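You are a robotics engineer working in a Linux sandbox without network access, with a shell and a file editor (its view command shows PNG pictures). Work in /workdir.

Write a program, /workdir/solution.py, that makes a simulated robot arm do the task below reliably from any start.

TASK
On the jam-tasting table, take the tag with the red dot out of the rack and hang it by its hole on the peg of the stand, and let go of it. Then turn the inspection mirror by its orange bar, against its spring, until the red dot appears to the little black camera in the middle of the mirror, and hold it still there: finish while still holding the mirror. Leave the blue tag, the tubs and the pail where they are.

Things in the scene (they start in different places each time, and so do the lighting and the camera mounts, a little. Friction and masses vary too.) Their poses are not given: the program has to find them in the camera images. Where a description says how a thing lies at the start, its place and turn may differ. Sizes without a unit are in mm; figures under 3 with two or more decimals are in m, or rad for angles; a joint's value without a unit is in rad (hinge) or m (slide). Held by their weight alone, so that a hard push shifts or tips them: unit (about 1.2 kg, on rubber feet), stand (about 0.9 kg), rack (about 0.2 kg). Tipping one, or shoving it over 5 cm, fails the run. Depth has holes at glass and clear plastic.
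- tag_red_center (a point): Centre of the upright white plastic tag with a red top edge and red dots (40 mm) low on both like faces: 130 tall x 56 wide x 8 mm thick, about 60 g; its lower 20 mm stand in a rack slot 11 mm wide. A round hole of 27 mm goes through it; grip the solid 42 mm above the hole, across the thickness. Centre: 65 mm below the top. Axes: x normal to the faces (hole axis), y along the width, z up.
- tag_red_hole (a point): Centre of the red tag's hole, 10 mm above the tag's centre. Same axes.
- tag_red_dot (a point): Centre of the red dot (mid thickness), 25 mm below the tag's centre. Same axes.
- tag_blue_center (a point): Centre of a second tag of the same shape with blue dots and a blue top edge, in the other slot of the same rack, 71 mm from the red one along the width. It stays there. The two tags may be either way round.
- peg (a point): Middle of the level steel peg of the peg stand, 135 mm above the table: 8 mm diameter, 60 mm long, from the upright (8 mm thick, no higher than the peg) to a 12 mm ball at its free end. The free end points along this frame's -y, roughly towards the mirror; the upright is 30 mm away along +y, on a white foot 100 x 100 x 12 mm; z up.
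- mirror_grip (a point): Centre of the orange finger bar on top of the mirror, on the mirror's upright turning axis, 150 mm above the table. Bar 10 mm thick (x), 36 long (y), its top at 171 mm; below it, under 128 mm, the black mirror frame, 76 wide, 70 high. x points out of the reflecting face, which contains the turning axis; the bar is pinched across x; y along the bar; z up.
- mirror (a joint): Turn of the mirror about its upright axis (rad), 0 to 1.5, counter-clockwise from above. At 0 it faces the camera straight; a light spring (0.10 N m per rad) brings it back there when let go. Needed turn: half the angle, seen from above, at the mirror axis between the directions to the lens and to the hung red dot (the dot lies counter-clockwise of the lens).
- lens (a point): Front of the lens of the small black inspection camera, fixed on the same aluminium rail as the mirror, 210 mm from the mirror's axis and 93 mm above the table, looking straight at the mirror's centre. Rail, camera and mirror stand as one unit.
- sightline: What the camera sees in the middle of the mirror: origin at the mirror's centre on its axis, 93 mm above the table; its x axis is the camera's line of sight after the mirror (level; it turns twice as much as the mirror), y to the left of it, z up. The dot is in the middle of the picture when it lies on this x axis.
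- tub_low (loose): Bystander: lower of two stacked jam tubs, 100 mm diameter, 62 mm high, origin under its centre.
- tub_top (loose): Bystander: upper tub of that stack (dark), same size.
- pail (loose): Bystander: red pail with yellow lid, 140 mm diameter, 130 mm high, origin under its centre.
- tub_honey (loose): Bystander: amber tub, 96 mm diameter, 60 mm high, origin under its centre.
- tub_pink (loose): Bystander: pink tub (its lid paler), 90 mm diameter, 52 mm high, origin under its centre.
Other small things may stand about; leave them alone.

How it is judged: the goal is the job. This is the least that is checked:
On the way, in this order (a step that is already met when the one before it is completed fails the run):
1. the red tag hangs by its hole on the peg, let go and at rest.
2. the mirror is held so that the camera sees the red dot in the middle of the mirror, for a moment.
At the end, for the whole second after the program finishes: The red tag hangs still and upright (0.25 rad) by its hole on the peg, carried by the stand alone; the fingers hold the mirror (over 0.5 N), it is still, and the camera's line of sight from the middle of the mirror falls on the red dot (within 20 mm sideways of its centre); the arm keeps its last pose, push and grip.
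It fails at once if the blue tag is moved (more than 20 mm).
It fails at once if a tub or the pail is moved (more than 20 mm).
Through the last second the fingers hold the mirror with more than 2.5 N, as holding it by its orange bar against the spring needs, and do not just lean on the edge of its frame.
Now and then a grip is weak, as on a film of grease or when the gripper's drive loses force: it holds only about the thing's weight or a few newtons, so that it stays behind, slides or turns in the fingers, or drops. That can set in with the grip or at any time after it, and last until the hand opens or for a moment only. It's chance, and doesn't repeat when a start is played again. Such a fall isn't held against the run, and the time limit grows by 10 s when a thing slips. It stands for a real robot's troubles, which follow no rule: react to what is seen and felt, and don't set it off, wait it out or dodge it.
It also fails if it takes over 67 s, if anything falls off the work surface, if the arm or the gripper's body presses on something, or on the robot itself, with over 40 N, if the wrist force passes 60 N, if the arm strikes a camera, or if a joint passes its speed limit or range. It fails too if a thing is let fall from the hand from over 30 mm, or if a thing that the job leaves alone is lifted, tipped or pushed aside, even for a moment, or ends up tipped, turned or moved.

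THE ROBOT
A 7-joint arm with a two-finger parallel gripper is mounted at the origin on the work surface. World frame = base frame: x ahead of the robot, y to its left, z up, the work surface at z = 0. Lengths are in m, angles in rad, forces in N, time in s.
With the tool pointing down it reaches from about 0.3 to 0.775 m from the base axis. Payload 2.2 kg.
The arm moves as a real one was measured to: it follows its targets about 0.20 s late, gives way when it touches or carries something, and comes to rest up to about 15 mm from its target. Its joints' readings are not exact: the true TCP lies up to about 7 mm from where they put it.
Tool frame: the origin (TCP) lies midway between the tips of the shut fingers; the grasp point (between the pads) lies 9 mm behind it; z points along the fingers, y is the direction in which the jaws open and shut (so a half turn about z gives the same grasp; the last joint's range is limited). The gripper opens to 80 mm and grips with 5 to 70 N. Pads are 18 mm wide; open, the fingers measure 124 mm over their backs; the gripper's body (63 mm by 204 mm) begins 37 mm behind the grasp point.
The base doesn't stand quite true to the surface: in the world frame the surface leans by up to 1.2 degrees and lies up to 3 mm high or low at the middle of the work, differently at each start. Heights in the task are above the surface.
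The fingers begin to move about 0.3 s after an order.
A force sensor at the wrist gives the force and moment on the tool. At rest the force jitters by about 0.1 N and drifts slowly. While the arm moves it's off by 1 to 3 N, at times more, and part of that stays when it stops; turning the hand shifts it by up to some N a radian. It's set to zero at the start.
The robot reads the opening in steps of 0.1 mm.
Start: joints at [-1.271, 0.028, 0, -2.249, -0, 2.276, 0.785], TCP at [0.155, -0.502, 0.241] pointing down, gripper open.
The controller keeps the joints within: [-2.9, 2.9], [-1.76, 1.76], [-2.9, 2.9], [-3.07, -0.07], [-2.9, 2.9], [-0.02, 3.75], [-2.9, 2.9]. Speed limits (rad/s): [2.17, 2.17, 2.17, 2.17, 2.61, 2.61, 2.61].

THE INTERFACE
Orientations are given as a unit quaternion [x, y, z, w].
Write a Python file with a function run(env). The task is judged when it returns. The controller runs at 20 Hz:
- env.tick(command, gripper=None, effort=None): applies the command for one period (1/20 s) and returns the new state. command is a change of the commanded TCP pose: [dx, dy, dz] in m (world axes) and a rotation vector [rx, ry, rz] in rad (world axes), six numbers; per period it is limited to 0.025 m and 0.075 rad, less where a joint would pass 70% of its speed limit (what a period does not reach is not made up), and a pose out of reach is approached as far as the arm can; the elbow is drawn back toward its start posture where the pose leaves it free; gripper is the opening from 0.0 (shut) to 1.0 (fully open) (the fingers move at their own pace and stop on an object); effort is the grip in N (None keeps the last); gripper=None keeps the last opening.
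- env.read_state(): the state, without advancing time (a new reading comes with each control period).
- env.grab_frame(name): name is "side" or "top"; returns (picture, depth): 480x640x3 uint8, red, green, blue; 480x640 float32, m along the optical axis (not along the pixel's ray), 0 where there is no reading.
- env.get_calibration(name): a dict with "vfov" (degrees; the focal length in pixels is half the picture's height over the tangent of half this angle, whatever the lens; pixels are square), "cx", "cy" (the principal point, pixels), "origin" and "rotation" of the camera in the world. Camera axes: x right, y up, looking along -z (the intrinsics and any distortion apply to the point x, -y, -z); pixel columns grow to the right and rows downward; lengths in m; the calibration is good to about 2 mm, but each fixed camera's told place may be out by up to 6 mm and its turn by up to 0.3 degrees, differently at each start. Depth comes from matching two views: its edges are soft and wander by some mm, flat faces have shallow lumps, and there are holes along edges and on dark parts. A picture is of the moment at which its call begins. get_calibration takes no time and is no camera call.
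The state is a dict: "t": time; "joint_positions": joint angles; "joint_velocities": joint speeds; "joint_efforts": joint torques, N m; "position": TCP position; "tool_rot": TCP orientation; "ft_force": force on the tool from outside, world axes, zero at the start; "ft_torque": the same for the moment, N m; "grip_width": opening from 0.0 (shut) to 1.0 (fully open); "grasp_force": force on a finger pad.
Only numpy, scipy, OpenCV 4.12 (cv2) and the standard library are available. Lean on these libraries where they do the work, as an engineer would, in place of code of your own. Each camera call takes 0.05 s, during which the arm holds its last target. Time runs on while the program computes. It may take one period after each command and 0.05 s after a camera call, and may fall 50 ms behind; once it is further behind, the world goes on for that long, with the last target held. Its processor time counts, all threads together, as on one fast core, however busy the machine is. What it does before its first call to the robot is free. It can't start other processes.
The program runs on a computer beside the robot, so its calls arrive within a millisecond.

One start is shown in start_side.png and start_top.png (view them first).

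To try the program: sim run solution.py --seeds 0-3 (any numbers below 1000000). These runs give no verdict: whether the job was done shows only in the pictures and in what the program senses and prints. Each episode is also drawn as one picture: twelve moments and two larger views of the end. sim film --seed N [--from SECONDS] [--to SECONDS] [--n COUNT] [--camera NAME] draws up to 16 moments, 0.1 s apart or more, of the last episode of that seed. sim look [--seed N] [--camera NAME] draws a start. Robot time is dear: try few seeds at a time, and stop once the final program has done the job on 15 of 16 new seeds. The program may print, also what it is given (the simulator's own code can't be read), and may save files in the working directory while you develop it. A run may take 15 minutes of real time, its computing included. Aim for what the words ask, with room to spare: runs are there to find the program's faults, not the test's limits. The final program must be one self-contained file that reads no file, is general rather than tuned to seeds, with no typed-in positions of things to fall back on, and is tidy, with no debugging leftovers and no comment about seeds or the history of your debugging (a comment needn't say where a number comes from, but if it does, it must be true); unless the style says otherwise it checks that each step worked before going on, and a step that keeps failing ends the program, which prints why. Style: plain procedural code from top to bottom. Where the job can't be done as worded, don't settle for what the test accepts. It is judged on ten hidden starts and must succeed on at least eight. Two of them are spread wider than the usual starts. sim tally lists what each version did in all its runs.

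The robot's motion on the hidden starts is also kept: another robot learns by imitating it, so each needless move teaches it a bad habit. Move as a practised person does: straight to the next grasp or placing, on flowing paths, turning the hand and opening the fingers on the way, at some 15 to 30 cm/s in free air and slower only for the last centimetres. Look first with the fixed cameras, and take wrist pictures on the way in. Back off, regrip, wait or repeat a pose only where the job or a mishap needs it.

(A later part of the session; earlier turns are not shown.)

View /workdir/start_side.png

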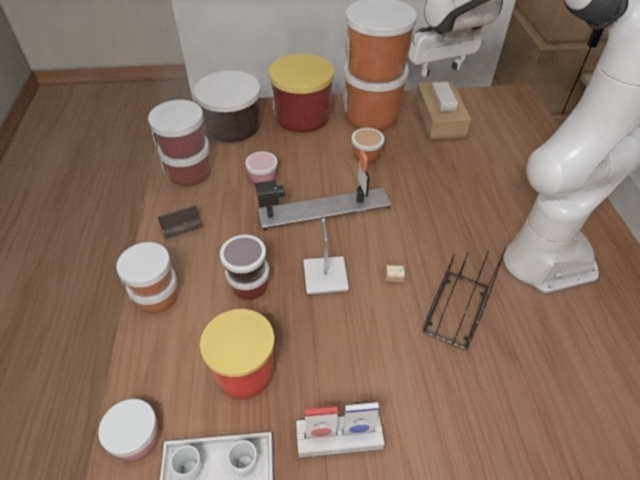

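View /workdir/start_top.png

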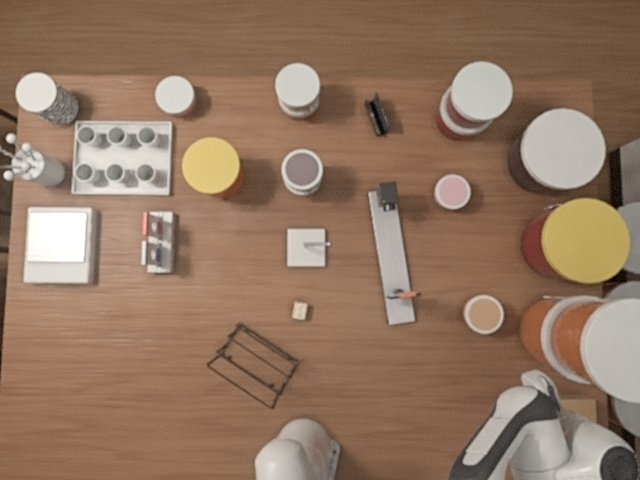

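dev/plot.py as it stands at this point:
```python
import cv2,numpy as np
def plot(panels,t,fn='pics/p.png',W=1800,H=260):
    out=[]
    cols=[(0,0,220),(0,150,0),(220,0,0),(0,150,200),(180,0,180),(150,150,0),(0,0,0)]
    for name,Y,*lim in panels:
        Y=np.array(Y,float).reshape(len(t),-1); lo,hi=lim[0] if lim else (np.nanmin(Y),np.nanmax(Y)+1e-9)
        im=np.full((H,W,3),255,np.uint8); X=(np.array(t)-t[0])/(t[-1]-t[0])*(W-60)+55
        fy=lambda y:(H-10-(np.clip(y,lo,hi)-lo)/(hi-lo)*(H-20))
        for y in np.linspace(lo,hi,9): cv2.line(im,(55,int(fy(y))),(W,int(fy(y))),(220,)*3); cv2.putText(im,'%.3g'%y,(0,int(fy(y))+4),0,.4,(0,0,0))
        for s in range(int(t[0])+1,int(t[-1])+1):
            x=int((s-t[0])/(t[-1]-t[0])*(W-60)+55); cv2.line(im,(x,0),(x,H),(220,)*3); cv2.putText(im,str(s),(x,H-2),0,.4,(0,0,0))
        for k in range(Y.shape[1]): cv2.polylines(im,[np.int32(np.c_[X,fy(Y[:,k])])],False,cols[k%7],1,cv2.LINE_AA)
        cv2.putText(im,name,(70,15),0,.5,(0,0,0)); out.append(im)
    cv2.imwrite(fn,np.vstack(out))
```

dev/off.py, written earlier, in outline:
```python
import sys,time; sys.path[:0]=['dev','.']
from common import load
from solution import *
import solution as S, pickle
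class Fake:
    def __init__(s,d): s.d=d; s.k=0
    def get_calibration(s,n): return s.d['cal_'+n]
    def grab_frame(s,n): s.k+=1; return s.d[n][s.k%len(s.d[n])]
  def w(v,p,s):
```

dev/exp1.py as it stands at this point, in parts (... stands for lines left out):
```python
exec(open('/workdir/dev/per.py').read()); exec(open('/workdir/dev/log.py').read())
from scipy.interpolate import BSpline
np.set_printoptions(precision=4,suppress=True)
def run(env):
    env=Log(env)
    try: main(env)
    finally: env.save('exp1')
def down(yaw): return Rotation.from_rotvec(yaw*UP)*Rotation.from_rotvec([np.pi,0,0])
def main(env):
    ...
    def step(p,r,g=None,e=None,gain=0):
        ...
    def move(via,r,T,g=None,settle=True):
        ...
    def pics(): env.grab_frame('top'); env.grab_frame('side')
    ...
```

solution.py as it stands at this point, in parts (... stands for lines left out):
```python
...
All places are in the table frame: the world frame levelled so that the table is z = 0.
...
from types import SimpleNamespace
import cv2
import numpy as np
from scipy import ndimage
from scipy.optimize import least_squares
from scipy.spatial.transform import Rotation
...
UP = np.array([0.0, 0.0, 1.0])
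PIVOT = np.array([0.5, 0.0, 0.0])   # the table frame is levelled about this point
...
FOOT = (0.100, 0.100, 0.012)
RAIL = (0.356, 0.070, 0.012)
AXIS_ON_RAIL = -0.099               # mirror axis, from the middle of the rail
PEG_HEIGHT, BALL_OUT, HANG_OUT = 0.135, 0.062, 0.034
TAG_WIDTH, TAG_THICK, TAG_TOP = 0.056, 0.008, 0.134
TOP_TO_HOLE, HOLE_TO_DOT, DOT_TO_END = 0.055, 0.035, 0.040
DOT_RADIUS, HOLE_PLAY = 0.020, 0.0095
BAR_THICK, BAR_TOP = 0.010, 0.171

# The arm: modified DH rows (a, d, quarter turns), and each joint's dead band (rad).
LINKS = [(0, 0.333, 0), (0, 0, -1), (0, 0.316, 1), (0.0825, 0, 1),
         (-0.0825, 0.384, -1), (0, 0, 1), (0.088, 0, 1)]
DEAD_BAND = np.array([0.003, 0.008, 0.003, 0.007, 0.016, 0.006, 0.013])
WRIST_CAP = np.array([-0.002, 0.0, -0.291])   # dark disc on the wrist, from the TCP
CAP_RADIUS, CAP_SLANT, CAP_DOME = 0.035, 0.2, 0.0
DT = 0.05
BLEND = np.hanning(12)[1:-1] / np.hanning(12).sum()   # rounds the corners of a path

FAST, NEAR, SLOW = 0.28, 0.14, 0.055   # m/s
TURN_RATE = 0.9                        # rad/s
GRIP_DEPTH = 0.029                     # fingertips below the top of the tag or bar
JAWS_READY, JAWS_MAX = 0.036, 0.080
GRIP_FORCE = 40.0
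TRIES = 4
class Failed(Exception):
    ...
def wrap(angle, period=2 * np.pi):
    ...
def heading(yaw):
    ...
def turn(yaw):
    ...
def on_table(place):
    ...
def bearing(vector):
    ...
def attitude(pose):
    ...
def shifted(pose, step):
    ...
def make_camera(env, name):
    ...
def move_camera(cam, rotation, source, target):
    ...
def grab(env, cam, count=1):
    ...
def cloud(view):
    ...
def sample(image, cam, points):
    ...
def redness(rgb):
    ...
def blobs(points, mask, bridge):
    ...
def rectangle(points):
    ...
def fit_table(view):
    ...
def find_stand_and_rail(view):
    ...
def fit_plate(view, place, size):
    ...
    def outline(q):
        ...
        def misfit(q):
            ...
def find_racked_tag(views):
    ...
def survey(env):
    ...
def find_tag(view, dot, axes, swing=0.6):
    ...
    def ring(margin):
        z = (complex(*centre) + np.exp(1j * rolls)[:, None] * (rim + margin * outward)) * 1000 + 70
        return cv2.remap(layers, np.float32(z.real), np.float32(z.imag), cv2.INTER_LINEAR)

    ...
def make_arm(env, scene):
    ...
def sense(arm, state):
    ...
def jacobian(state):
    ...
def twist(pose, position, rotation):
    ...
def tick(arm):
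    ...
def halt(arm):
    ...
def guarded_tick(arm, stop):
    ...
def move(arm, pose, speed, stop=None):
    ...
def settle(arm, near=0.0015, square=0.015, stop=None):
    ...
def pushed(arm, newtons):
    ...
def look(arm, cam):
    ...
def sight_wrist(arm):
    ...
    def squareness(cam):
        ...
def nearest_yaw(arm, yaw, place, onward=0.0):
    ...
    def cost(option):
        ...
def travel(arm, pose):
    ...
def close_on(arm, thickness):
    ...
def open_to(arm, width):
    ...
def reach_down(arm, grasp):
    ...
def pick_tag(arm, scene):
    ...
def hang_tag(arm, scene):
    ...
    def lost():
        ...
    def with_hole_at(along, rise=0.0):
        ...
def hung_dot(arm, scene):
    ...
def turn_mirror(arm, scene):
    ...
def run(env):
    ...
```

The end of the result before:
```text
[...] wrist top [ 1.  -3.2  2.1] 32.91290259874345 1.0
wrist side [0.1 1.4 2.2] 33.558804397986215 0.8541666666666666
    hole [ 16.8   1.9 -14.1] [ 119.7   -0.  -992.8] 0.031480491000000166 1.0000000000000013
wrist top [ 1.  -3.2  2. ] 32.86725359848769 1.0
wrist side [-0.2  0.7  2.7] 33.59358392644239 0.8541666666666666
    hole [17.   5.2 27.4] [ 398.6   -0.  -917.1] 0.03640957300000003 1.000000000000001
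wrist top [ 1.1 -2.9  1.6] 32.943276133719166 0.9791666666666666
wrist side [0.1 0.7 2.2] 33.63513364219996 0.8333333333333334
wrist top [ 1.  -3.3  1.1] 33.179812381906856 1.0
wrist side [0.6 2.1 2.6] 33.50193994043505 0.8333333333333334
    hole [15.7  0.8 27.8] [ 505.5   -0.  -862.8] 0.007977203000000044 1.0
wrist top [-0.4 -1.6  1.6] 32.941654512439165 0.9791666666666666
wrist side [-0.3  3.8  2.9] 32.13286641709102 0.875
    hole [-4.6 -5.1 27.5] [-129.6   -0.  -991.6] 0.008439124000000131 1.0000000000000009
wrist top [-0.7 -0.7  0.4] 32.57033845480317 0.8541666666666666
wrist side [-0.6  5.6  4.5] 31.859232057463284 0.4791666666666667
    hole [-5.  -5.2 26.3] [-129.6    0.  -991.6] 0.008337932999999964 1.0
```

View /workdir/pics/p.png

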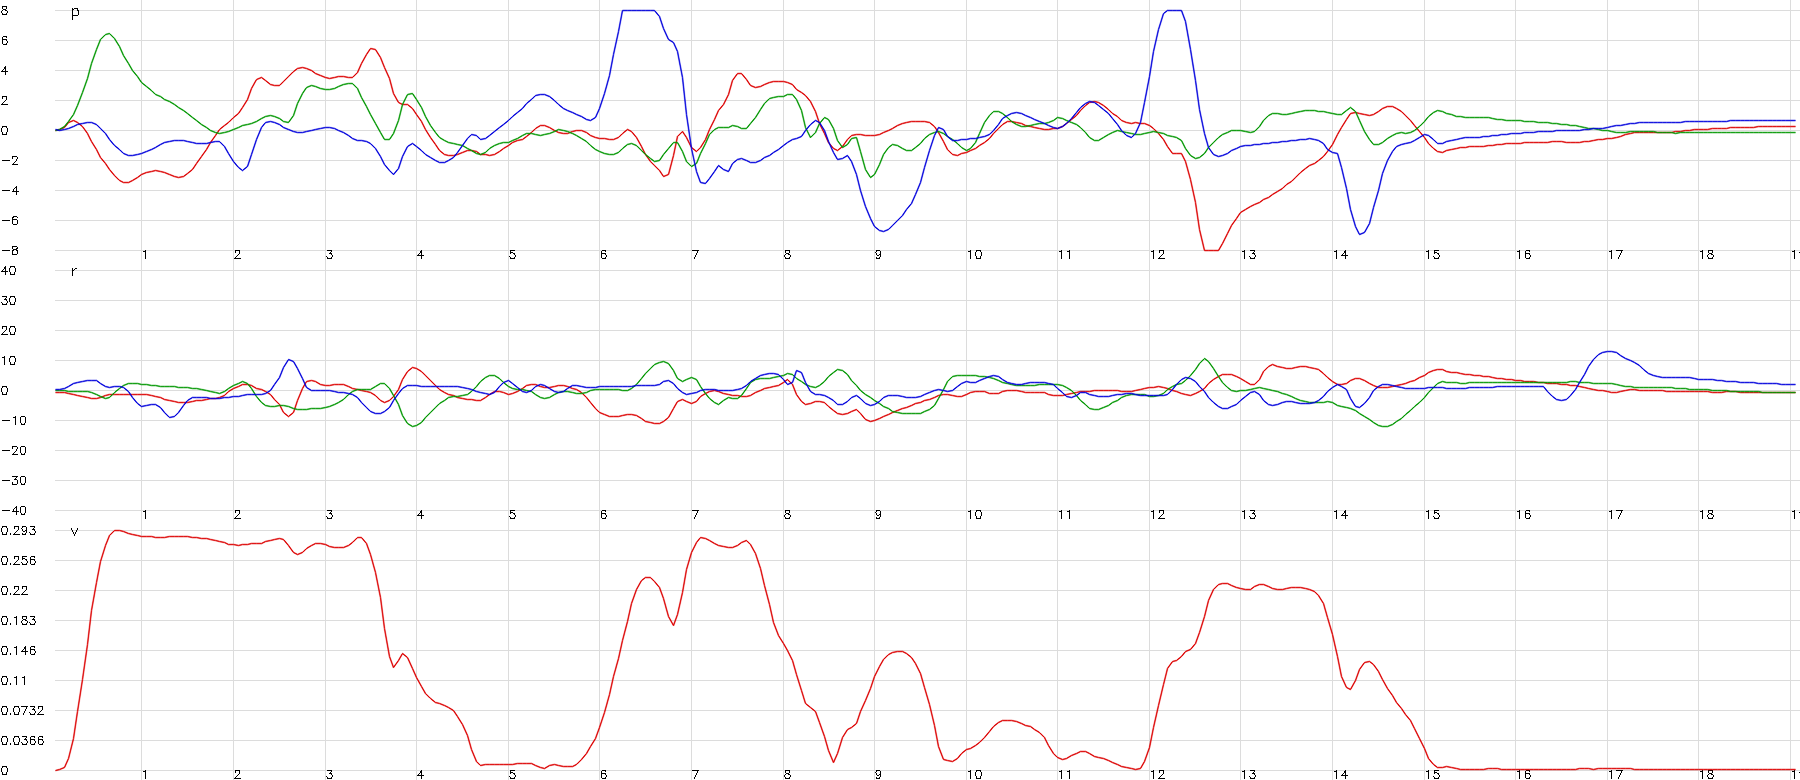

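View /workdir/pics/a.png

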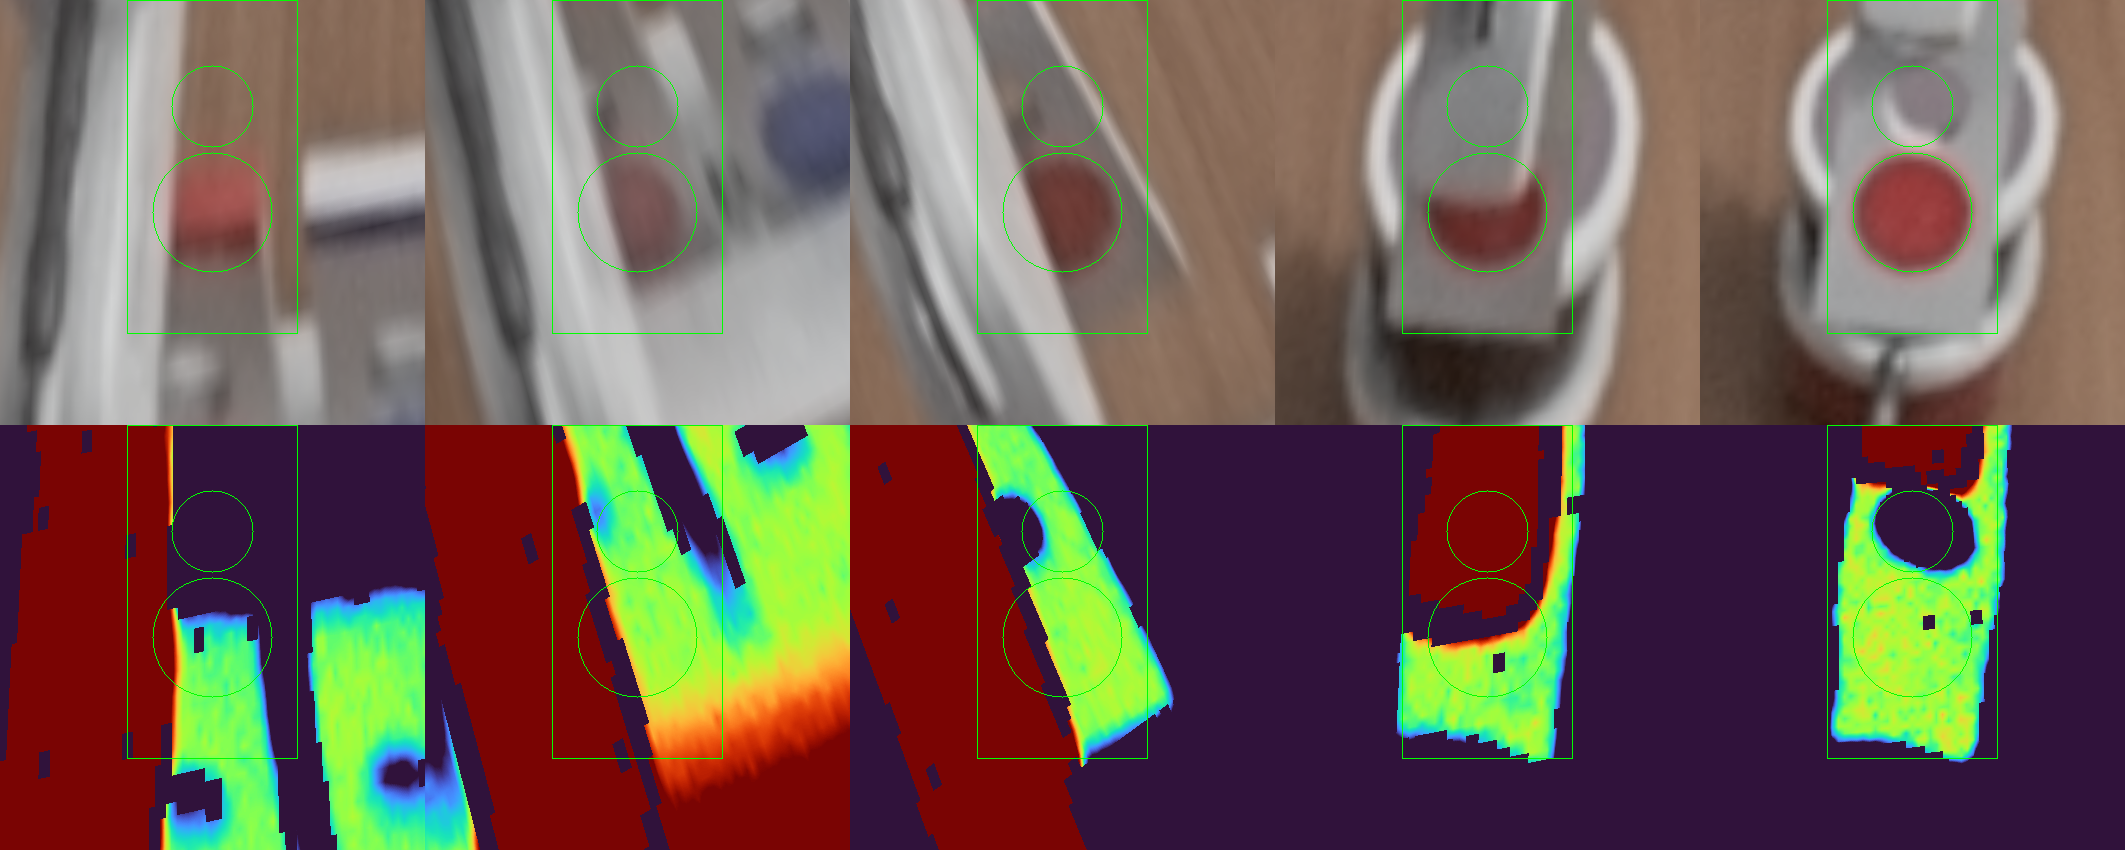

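```bash
cd /workdir; sed -i 's/\* 1000 + 70$/* 1000 + 70 + 70j/; s/^CAP_RADIUS.*/CAP_RADIUS, CAP_SLANT, CAP_DOME = 0.0332, 0.2, 0.0035/; s/^WRIST_CAP = np.array(\[-0.002, 0.0, -0.291\])/WRIST_CAP = np.array([-0.002, 0.0, -0.2895])/' solution.py; python3 dev/v8.py
cat > dev/run.py <<'E'
exec(open('/workdir/solution.py').read()); exec(open('/workdir/dev/log.py').read())
np.set_printoptions(precision=1,suppress=True,linewidth=200)
_run=run; _tick=tick
def tick(arm):
    _tick(arm); arm.env.notes.append((arm.state['t'],twist(np.mean(arm.history[:5],0),arm.position,arm.rotation),arm.position,arm.goal,arm.eye))
def run(env):
    env=Log(env)
    try:
        _run(env); t=env.read_state()['t']
        for n in ('top','side'): env.grab_frame(n); env.grab_frame(n)
    finally: env.save('run')
E
cat > dev/pl.py <<'E'
import sys; sys.path.insert(0,'dev')
from plot import *; import pickle
d=pickle.load(open(sys.argv[1],'rb')); N=d['notes']; S=[r[3] for r in d['rec']][:len(N)]
t=np.array([n[0] for n in N]); k=(t>float(sys.argv[2]))&(t<float(sys.argv[3])) if len(sys.argv)>2 else t>-1
g=lambda s:np.array([x[s] for x in S])[k]; E=np.array([n[1] for n in N])[k]*1000; P=np.array([n[2] for n in N])[k]; t=t[k]
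plot([('p',E[:,:3],(-8,8)),('r',E[:,3:],(-40,40)),('v',np.c_[np.gradient(P,t,axis=0),np.linalg.norm(np.gradient(P,t,axis=0),axis=1)],(-.32,.32)),('F',g('ft_force'),(-8,8)),('T',g('ft_torque')),('grip',np.c_[g('grip_width')*80,g('grasp_force')],(0,48))],t,H=230)
E
sim run dev/run.py --seeds 7; sim run dev/run.py --seeds 2
```

```text
wrist top [ 0.9 -1.4 -0.2] 33.119318322332845 1.0
wrist side [-0.8 -0.7  0.6] 33.86405433738959 0.8541666666666666
    hole [ 27.2   1.9 -11.2] [ 416.9   -0.  -909. ] 0.030751890999999976 1.0000000000000013
wrist top [ 1.  -1.5 -0.4] 32.99895385775144 1.0
wrist side [-1.  -1.4  1. ] 33.787540977329385 0.8541666666666666
    hole [-7.7  5.2 26.2] [-305.1    0.  -952.3] 0.036154695000000014 1.000000000000001
wrist top [ 1.  -1.3 -0.6] 33.06432131665603 0.9791666666666666
wrist side [-0.8 -1.3  0.5] 33.900213496321264 0.8333333333333334
wrist top [ 1.1 -1.3 -1.3] 33.43222327587522 1.0
wrist side [-0.6 -0.6  1.1] 33.79990327755984 0.8541666666666666
    hole [ 2.2  0.8 23.3] [ 119.7   -0.  -992.8] 0.0074166829999999795 1.0
wrist top [ 0.9 -1.  -0.8] 33.14556990836169 1.0
wrist side [ 0.2 -1.9  0.7] 32.33802277732603 0.8541666666666666
    hole [-0.1 -5.1 27.2] [   -0.     0. -1000.] 0.007987772999999976 1.0000000000000009
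wrist top [ 0.9 -1.  -2.3] 32.74880049407005 0.8541666666666666
wrist side [  0.3 -10.5  -3.4] 31.995580583953167 0.5208333333333334
    hole [ 0.6 -5.2 26. ] [  30.    -0.  -999.6] 0.007411743000000026 1.0
seed 7: ran (20.6 s)
  peaks (forces smoothed over 0.04 s; joint_speed as a share of its limit): {'wrist_N': 6.63, 'joint_speed': 0.57}
  printed:
    wrist top [ 0.8 -1.3 -0.4] 33.12312525885533 0.9791666666666666
    hole [ 1.  -5.3 21.3] roll [ 0. -0. -1.]
    landed True [ -1.2   0.  -10. ]
    wrist top [ 0.4 -1.3 -0.8] 33.23171205330285 1.0
    hung 15.6 (array([2.1, 1.5, 0.2]), np.float64(0.15931820661424664))
    bar True 0.009691428571428571 0.5553817459800374
    hung 16.35 (array([1.4, 1.5, 2.2]), np.float64(0.11971220728892001))
    hung 18.6 (array([1.3, 1.4, 1.8]), np.float64(0.11971220728892001))
    hung 18.7 (array([ 3.5,  1.5, -1. ]), np.float64(0.1888588949765013))
    hung 18.8 (array([0.6, 1.8, 2.5]), np.float64(0.1494381324735999))
    hung 18.9 (array([2. , 1.7, 0.3]), np.float64(0.12963414261969552))
    hung 19.0 (array([2.1, 1. , 1.4]), np.float64(0.1691823490669967))
    end [ 0.2  0.2  0.1 -2.4  0.9 -2.6] 0.009691428571428571 40.03066599369049
    /workdir/logs/run_390222.pkl
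seed 7 drawn, picture: /workdir/pics/film_10_7.png
1 run
seed 2: ran (19.0 s)
  peaks (forces smoothed over 0.04 s; joint_speed as a share of its limit): {'wrist_N': 7.94, 'joint_speed': 0.69}
  printed:
    wrist top [7.  1.9 1.7] 33.196906433390964 1.0
    hole [-0.7 -2.7 22.6] roll [ 0.  0. -1.]
    landed True [ -0.9   0.2 -10.5]
    wrist top [ 7.6  2.1 -0.7] 33.34970554074609 1.0
    hung 15.1 (array([-0.5, -1. ,  1. ]), np.float64(0.06994284733753338))
    bar True 0.009691428571428571 0.5496747230726071
    hung 15.85 (array([-1.4, -1.5,  2.5]), np.float64(0.05996400647944521))
    hung 17.0 (array([-0.3, -2. ,  0.5]), np.float64(0.10977830083717545))
    hung 17.1 (array([ 0., -2.,  0.]), np.float64(0.11971220728892001))
    hung 17.2 (array([-0.3, -2. ,  0.9]), np.float64(0.08987854919801168))
    hung 17.3 (array([-0.2, -2. ,  0.1]), np.float64(0.0799146939691733))
    hung 17.4 (array([-1.9, -2.4,  2.9]), np.float64(-0.03998933418663364))
    end [  1.2   0.5   0.2  -2.   -2.9 -12.2] 0.009691428571428571 39.95749533176422
    /workdir/logs/run_412095.pkl
seed 2 drawn, picture: /workdir/pics/film_11_2.png
1 run
```

View /workdir/pics/film_10_7.png

```bash
cd /workdir; python3 dev/pl.py logs/run_412095.pkl; cp pics/p.png pics/p2.png;  python3 dev/pl.py logs/run_390222.pkl
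cat > dev/v9.py <<'E'
import sys,time; sys.path[:0]=['dev','.']
from off import *
def loadrun(fn):
  d=pickle.load(open(fn,'rb'))
  e=Fake({'cal_top':d['cal']['top'],'cal_side':d['cal']['side'],'top':[f[2] for f in d['frames'][:2]],'side':[f[2] for f in d['frames'][2:4]]}); return d,e,survey(e)
def view_of(e,sc,f):
  e.d[f[0]]=[f[2]]; return grab(e,getattr(sc,f[0]))
def draw(view,seen):
    g=np.arange(-.07,.07,.00044); fl=np.dstack(np.meshgrid(g,-g)); n=seen[1][:,0]*np.sign(seen[1][:,0]@(view.cam.origin-seen[0]))
    face=seen[0]+n*.004+fl@seen[1][:,1:].T; im=np.nan_to_num(sample(view.rgb,view.cam,face)).astype(np.uint8)[...,::-1].copy()
    off=(sample(cloud(view),view.cam,face)-face)@n; hh=cv2.applyColorMap(np.nan_to_num(np.clip((off+.015)/.03*255,0,255)).astype(np.uint8),cv2.COLORMAP_TURBO)
    for a in (im,hh):
      cv2.circle(a,(159,159),45,(0,255,0)); cv2.rectangle(a,(159-64,0),(159+64,159+91),(0,255,0)); cv2.circle(a,(159,159-80),31,(0,255,0))
    return np.vstack([im,hh])
if __name__=='__main__':
 rows=[]
 for fn in sys.argv[1:]:
  d,e,sc=loadrun(fn); O=[]
  for f in d['frames'][4:]:
    if f[0]!='side' or len(O)==6: continue
    v=view_of(e,sc,f); e.read_state=lambda:f[1]; arm=make_arm(e,sc)
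    if not O:
      axes = arm.rotation.apply([[0, 1, 0], [1, 0, 0], [0, 0, -1]]).T; s=find_tag(v,arm.position-.061*axes[:,2],axes)
    else: s=find_tag(v,sc.peg_root+HANG_OUT*heading(sc.peg_yaw)-.0445*UP,turn(sc.peg_yaw))
    if s: O.append(draw(v,s))
  rows.append(np.hstack(O))
 cv2.imwrite('pics/a.png',np.vstack(rows))
E
python3 dev/v9.py logs/run_390222.pkl logs/run_412095.pkl
```

View /workdir/pics/p.png

View /workdir/pics/a.png

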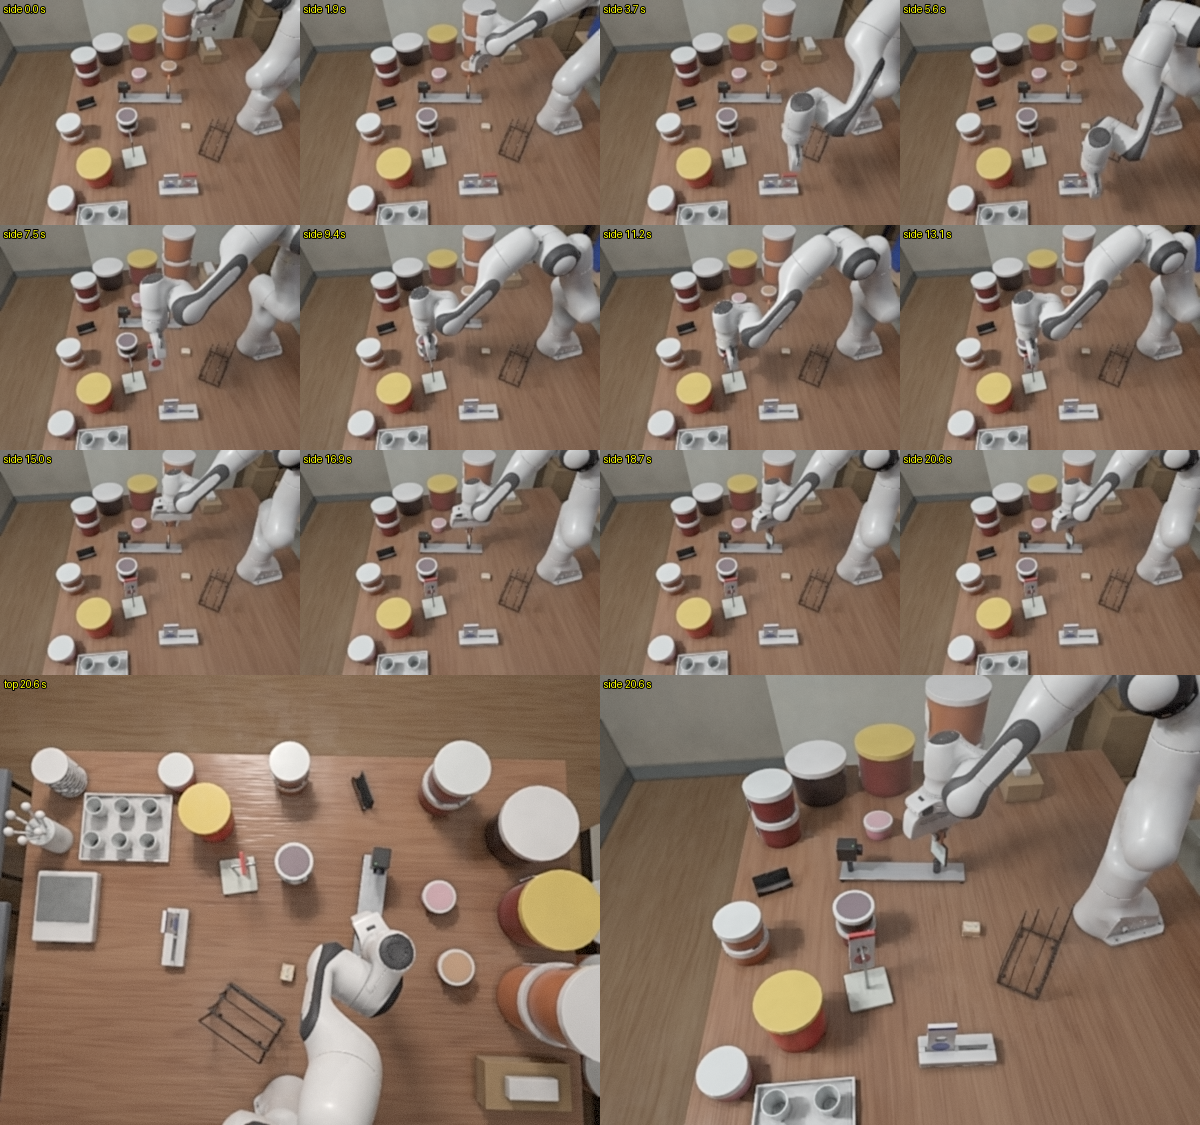

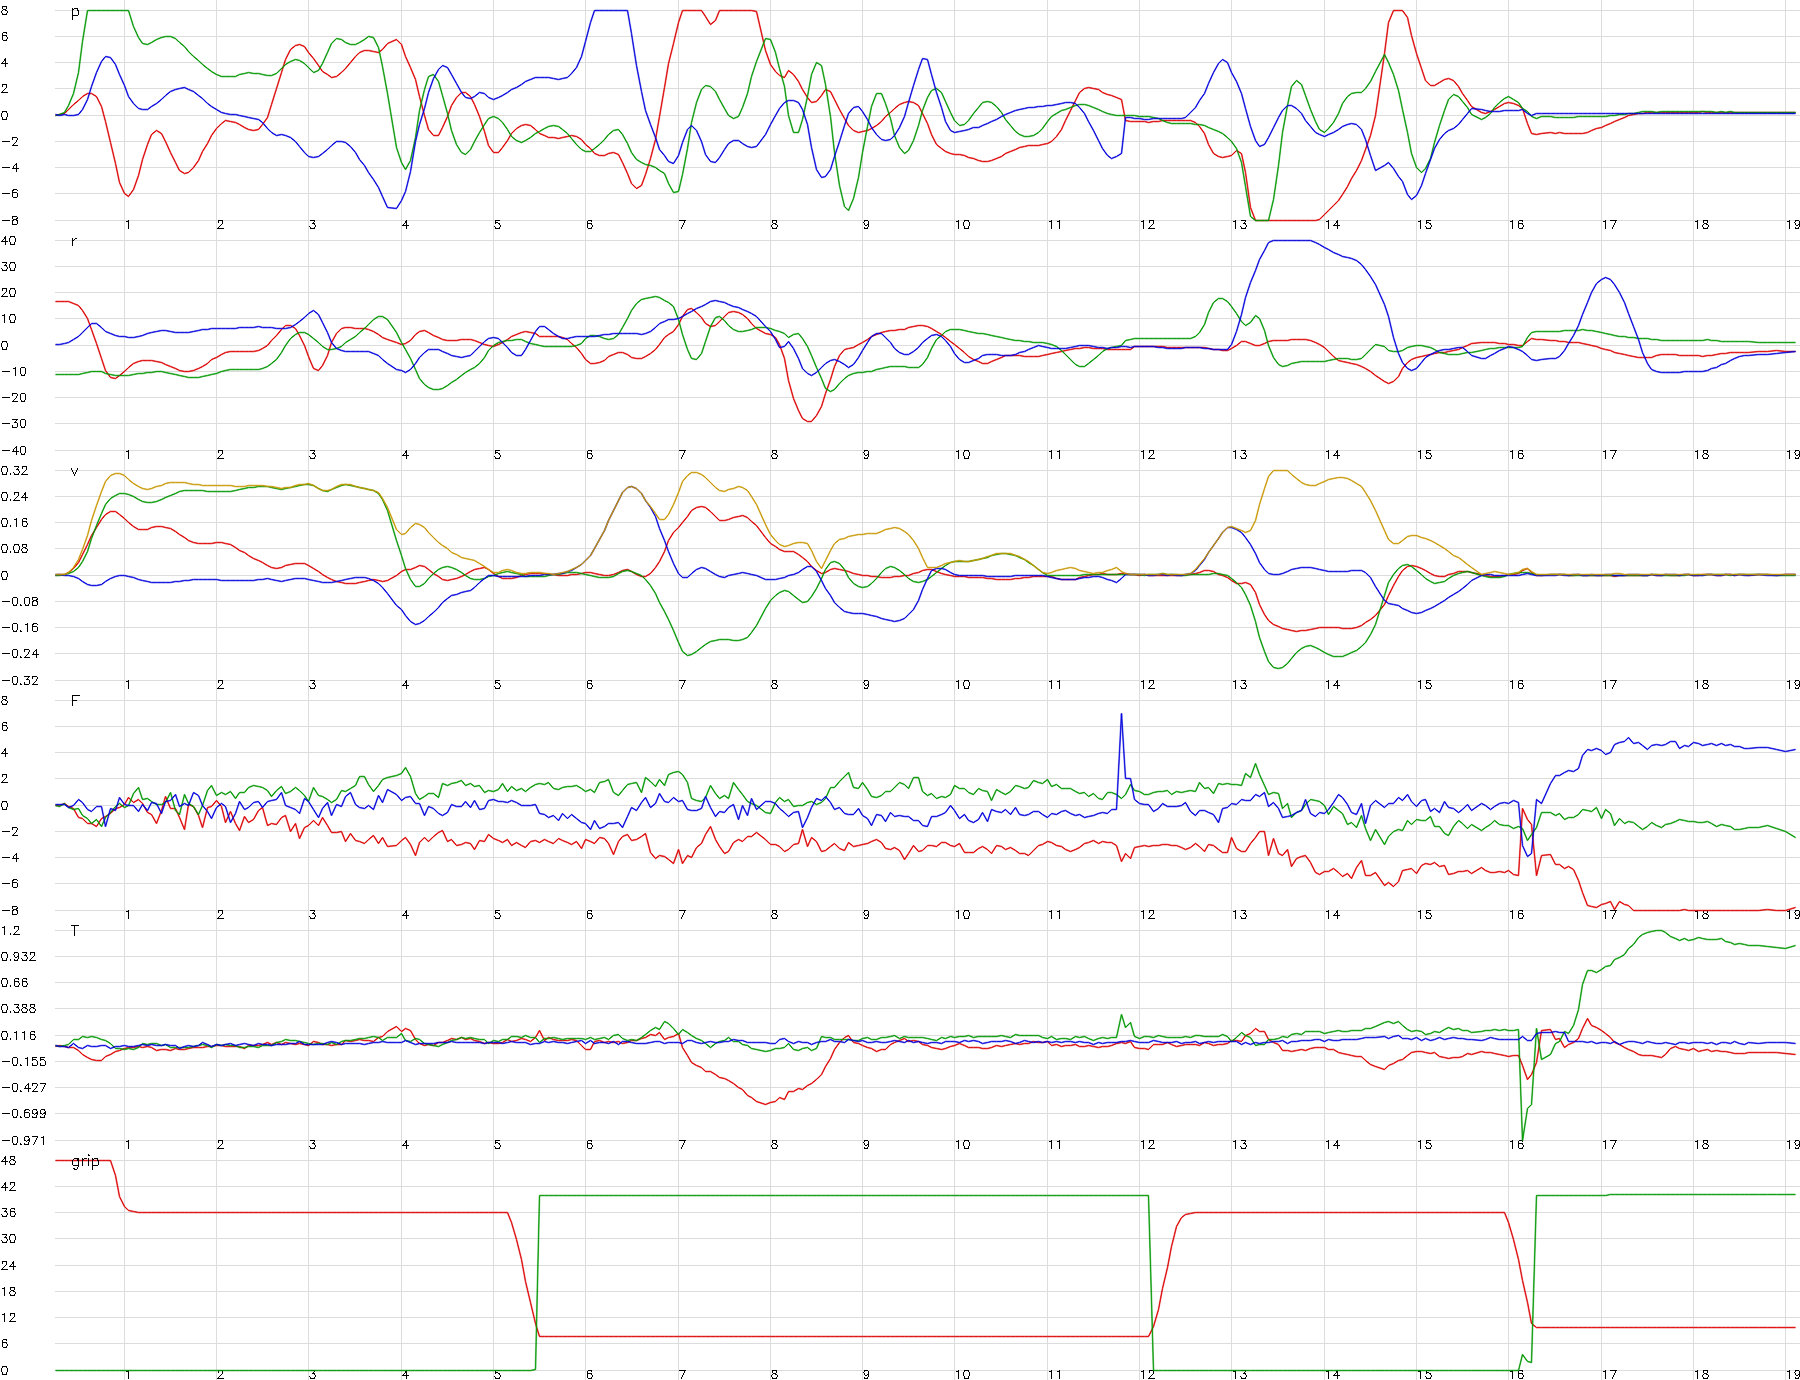

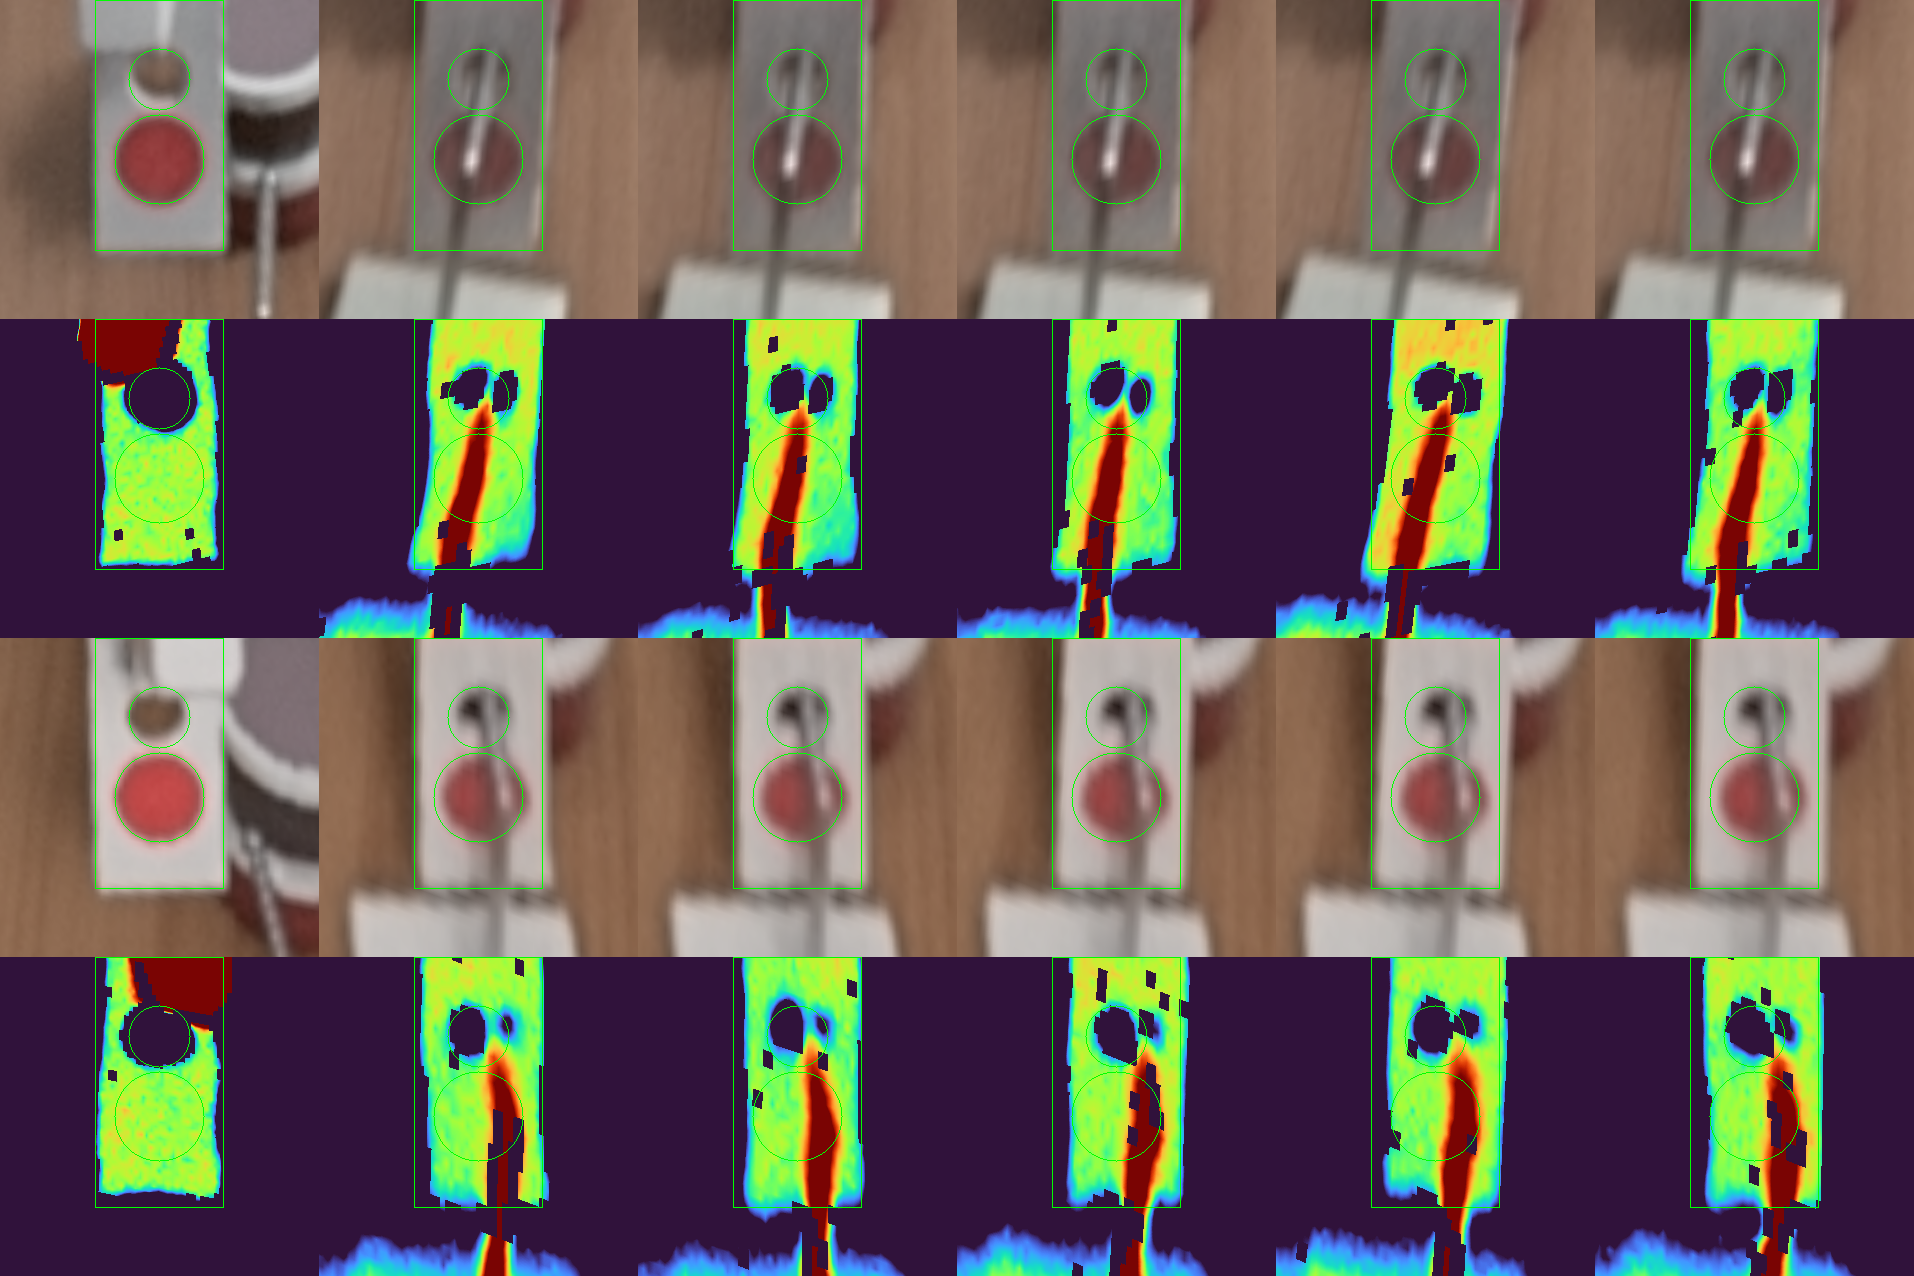

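```bash
cd /workdir; cat > dev/v10.py <<'E'
import sys,time; sys.path[:0]=['dev','.']
from v9 import *
def pr(cam,P): l=(P-cam.origin)@cam.axes; return cam.centre+cam.focal*l[...,:2]/l[...,2:]*[-1,1]
def crop(v,c,sets,r=40,k=8):
    cam=v.cam; x0,y0=(pr(cam,c)-r).astype(int)
    a=cv2.warpAffine(v.rgb,np.float32([[k,0,-k*x0],[0,k,-k*y0]]),(2*r*k,2*r*k),flags=cv2.INTER_CUBIC)[...,::-1].clip(0,255).astype(np.uint8).copy()
    for pts,col in zip(sets,[(0,255,0),(255,0,0),(0,255,255)]):
      for p in (pr(cam,np.array(pts))-[x0,y0])*k: cv2.circle(a,tuple(p.astype(int)),2,col,-1)
    return a
if __name__=='__main__':
 rows=[]
 for fn in sys.argv[1:]:
  d,e,sc=loadrun(fn); O=[]
  F=[f for f in d['frames'][4:] if f[0]=='side']
  for f in (F[1],F[2],F[-1]):
    v=view_of(e,sc,f); e.read_state=lambda:f[1]; arm=make_arm(e,sc); arm.eye=d['notes'][-1][4]; sense(arm,f[1]); w=arm.width/2
    fing=arm.position+arm.rotation.apply([[x,s*w,z] for x in (-.009,.009) for s in (-1,1) for z in (0,-.018)]+[[x,s*.1,-.046] for x in (-.015,.015) for s in (-1,1)])
    yaw=sc.rail_yaw if arm.width>.02 else sc.rail_yaw+wrap(bearing(arm.rotation.apply([0,1,0]))-sc.rail_yaw,np.pi)
    m=np.array([[a,b,z] for a in (-.005,.005) for b in (-.018,.018) for z in (.171,)]+[[0,b,z] for b in (-.038,.038) for z in (.058,.128)])@turn(yaw).T+sc.axis
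    O.append(crop(v,sc.axis+.14*UP,[m,fing]))
  rows.append(np.hstack(O))
  for r in d['rec']:
    s=r[3]
    if s['t']>14 and .13<s['grip_width']<.44: print(round(s['t'],2),round(s['grip_width']*80,1),round(s['grasp_force'],1),s['ft_force'],s['position']*1000)
 cv2.imwrite('pics/a.png',np.vstack(rows))
E
python3 dev/v10.py logs/run_390222.pkl logs/run_412095.pkl; sim tally
```

View /workdir/pics/a.png

```text
16.0 33.8 0.0 [-5.  -1.6  0.1] [ 414.1 -208.5  138.7]
16.05 29.8 0.0 [-5.3 -1.8  0.3] [ 414.2 -208.4  138.7]
16.1 25.3 0.0 [-5.4 -1.6  0.2] [ 414.3 -208.1  138.7]
16.15 20.4 3.6 [-0.3 -1.8 -3.1] [ 414.6 -207.7  138.7]
16.2 15.5 1.9 [-1.1 -2.7 -3.9] [ 415.7 -207.4  139. ]
16.25 10.5 1.8 [-1.5 -2.3 -3.7] [ 416.5 -207.1  139.1]
15.5 33.8 0.0 [-0.7 -0.5  0.5] [ 409.3 -202.   139.4]
15.55 29.8 0.0 [-0.6 -0.6  0.3] [ 409.2 -202.   139.4]
15.6 25.3 0.0 [-1.  -0.7  0.2] [ 409.3 -201.9  139.4]
15.65 20.3 0.0 [-0.6 -0.4  0.2] [ 409.4 -201.5  139.3]
15.7 15.5 1.9 [ 3.4 -2.2 -3.3] [ 410.4 -201.3  139.6]
15.75 10.5 1.8 [ 2.9 -1.9 -3.9] [ 411.1 -200.9  139.7]
version 1, dev/cap.py: 1 runs, on seeds 0; peak wrist force 0 N, highest fall 0 mm, largest shift of a thing to be left alone 0 mm
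version 2, dev/cap.py: 7 runs, on seeds 1-7; peak wrist force 0 N, highest fall 0 mm, largest shift of a thing to be left alone 0 mm
version 3, dev/exp1.py: 1 runs, on seeds 7; peak wrist force 61 N, highest fall 0 mm, largest shift of a thing to be left alone 1 mm
version 4, dev/run.py: 2 runs, on seeds 2,7; peak wrist force 8 N, highest fall 0 mm, largest shift of a thing to be left alone 2 mm
The program as it stands hasn't run.
```

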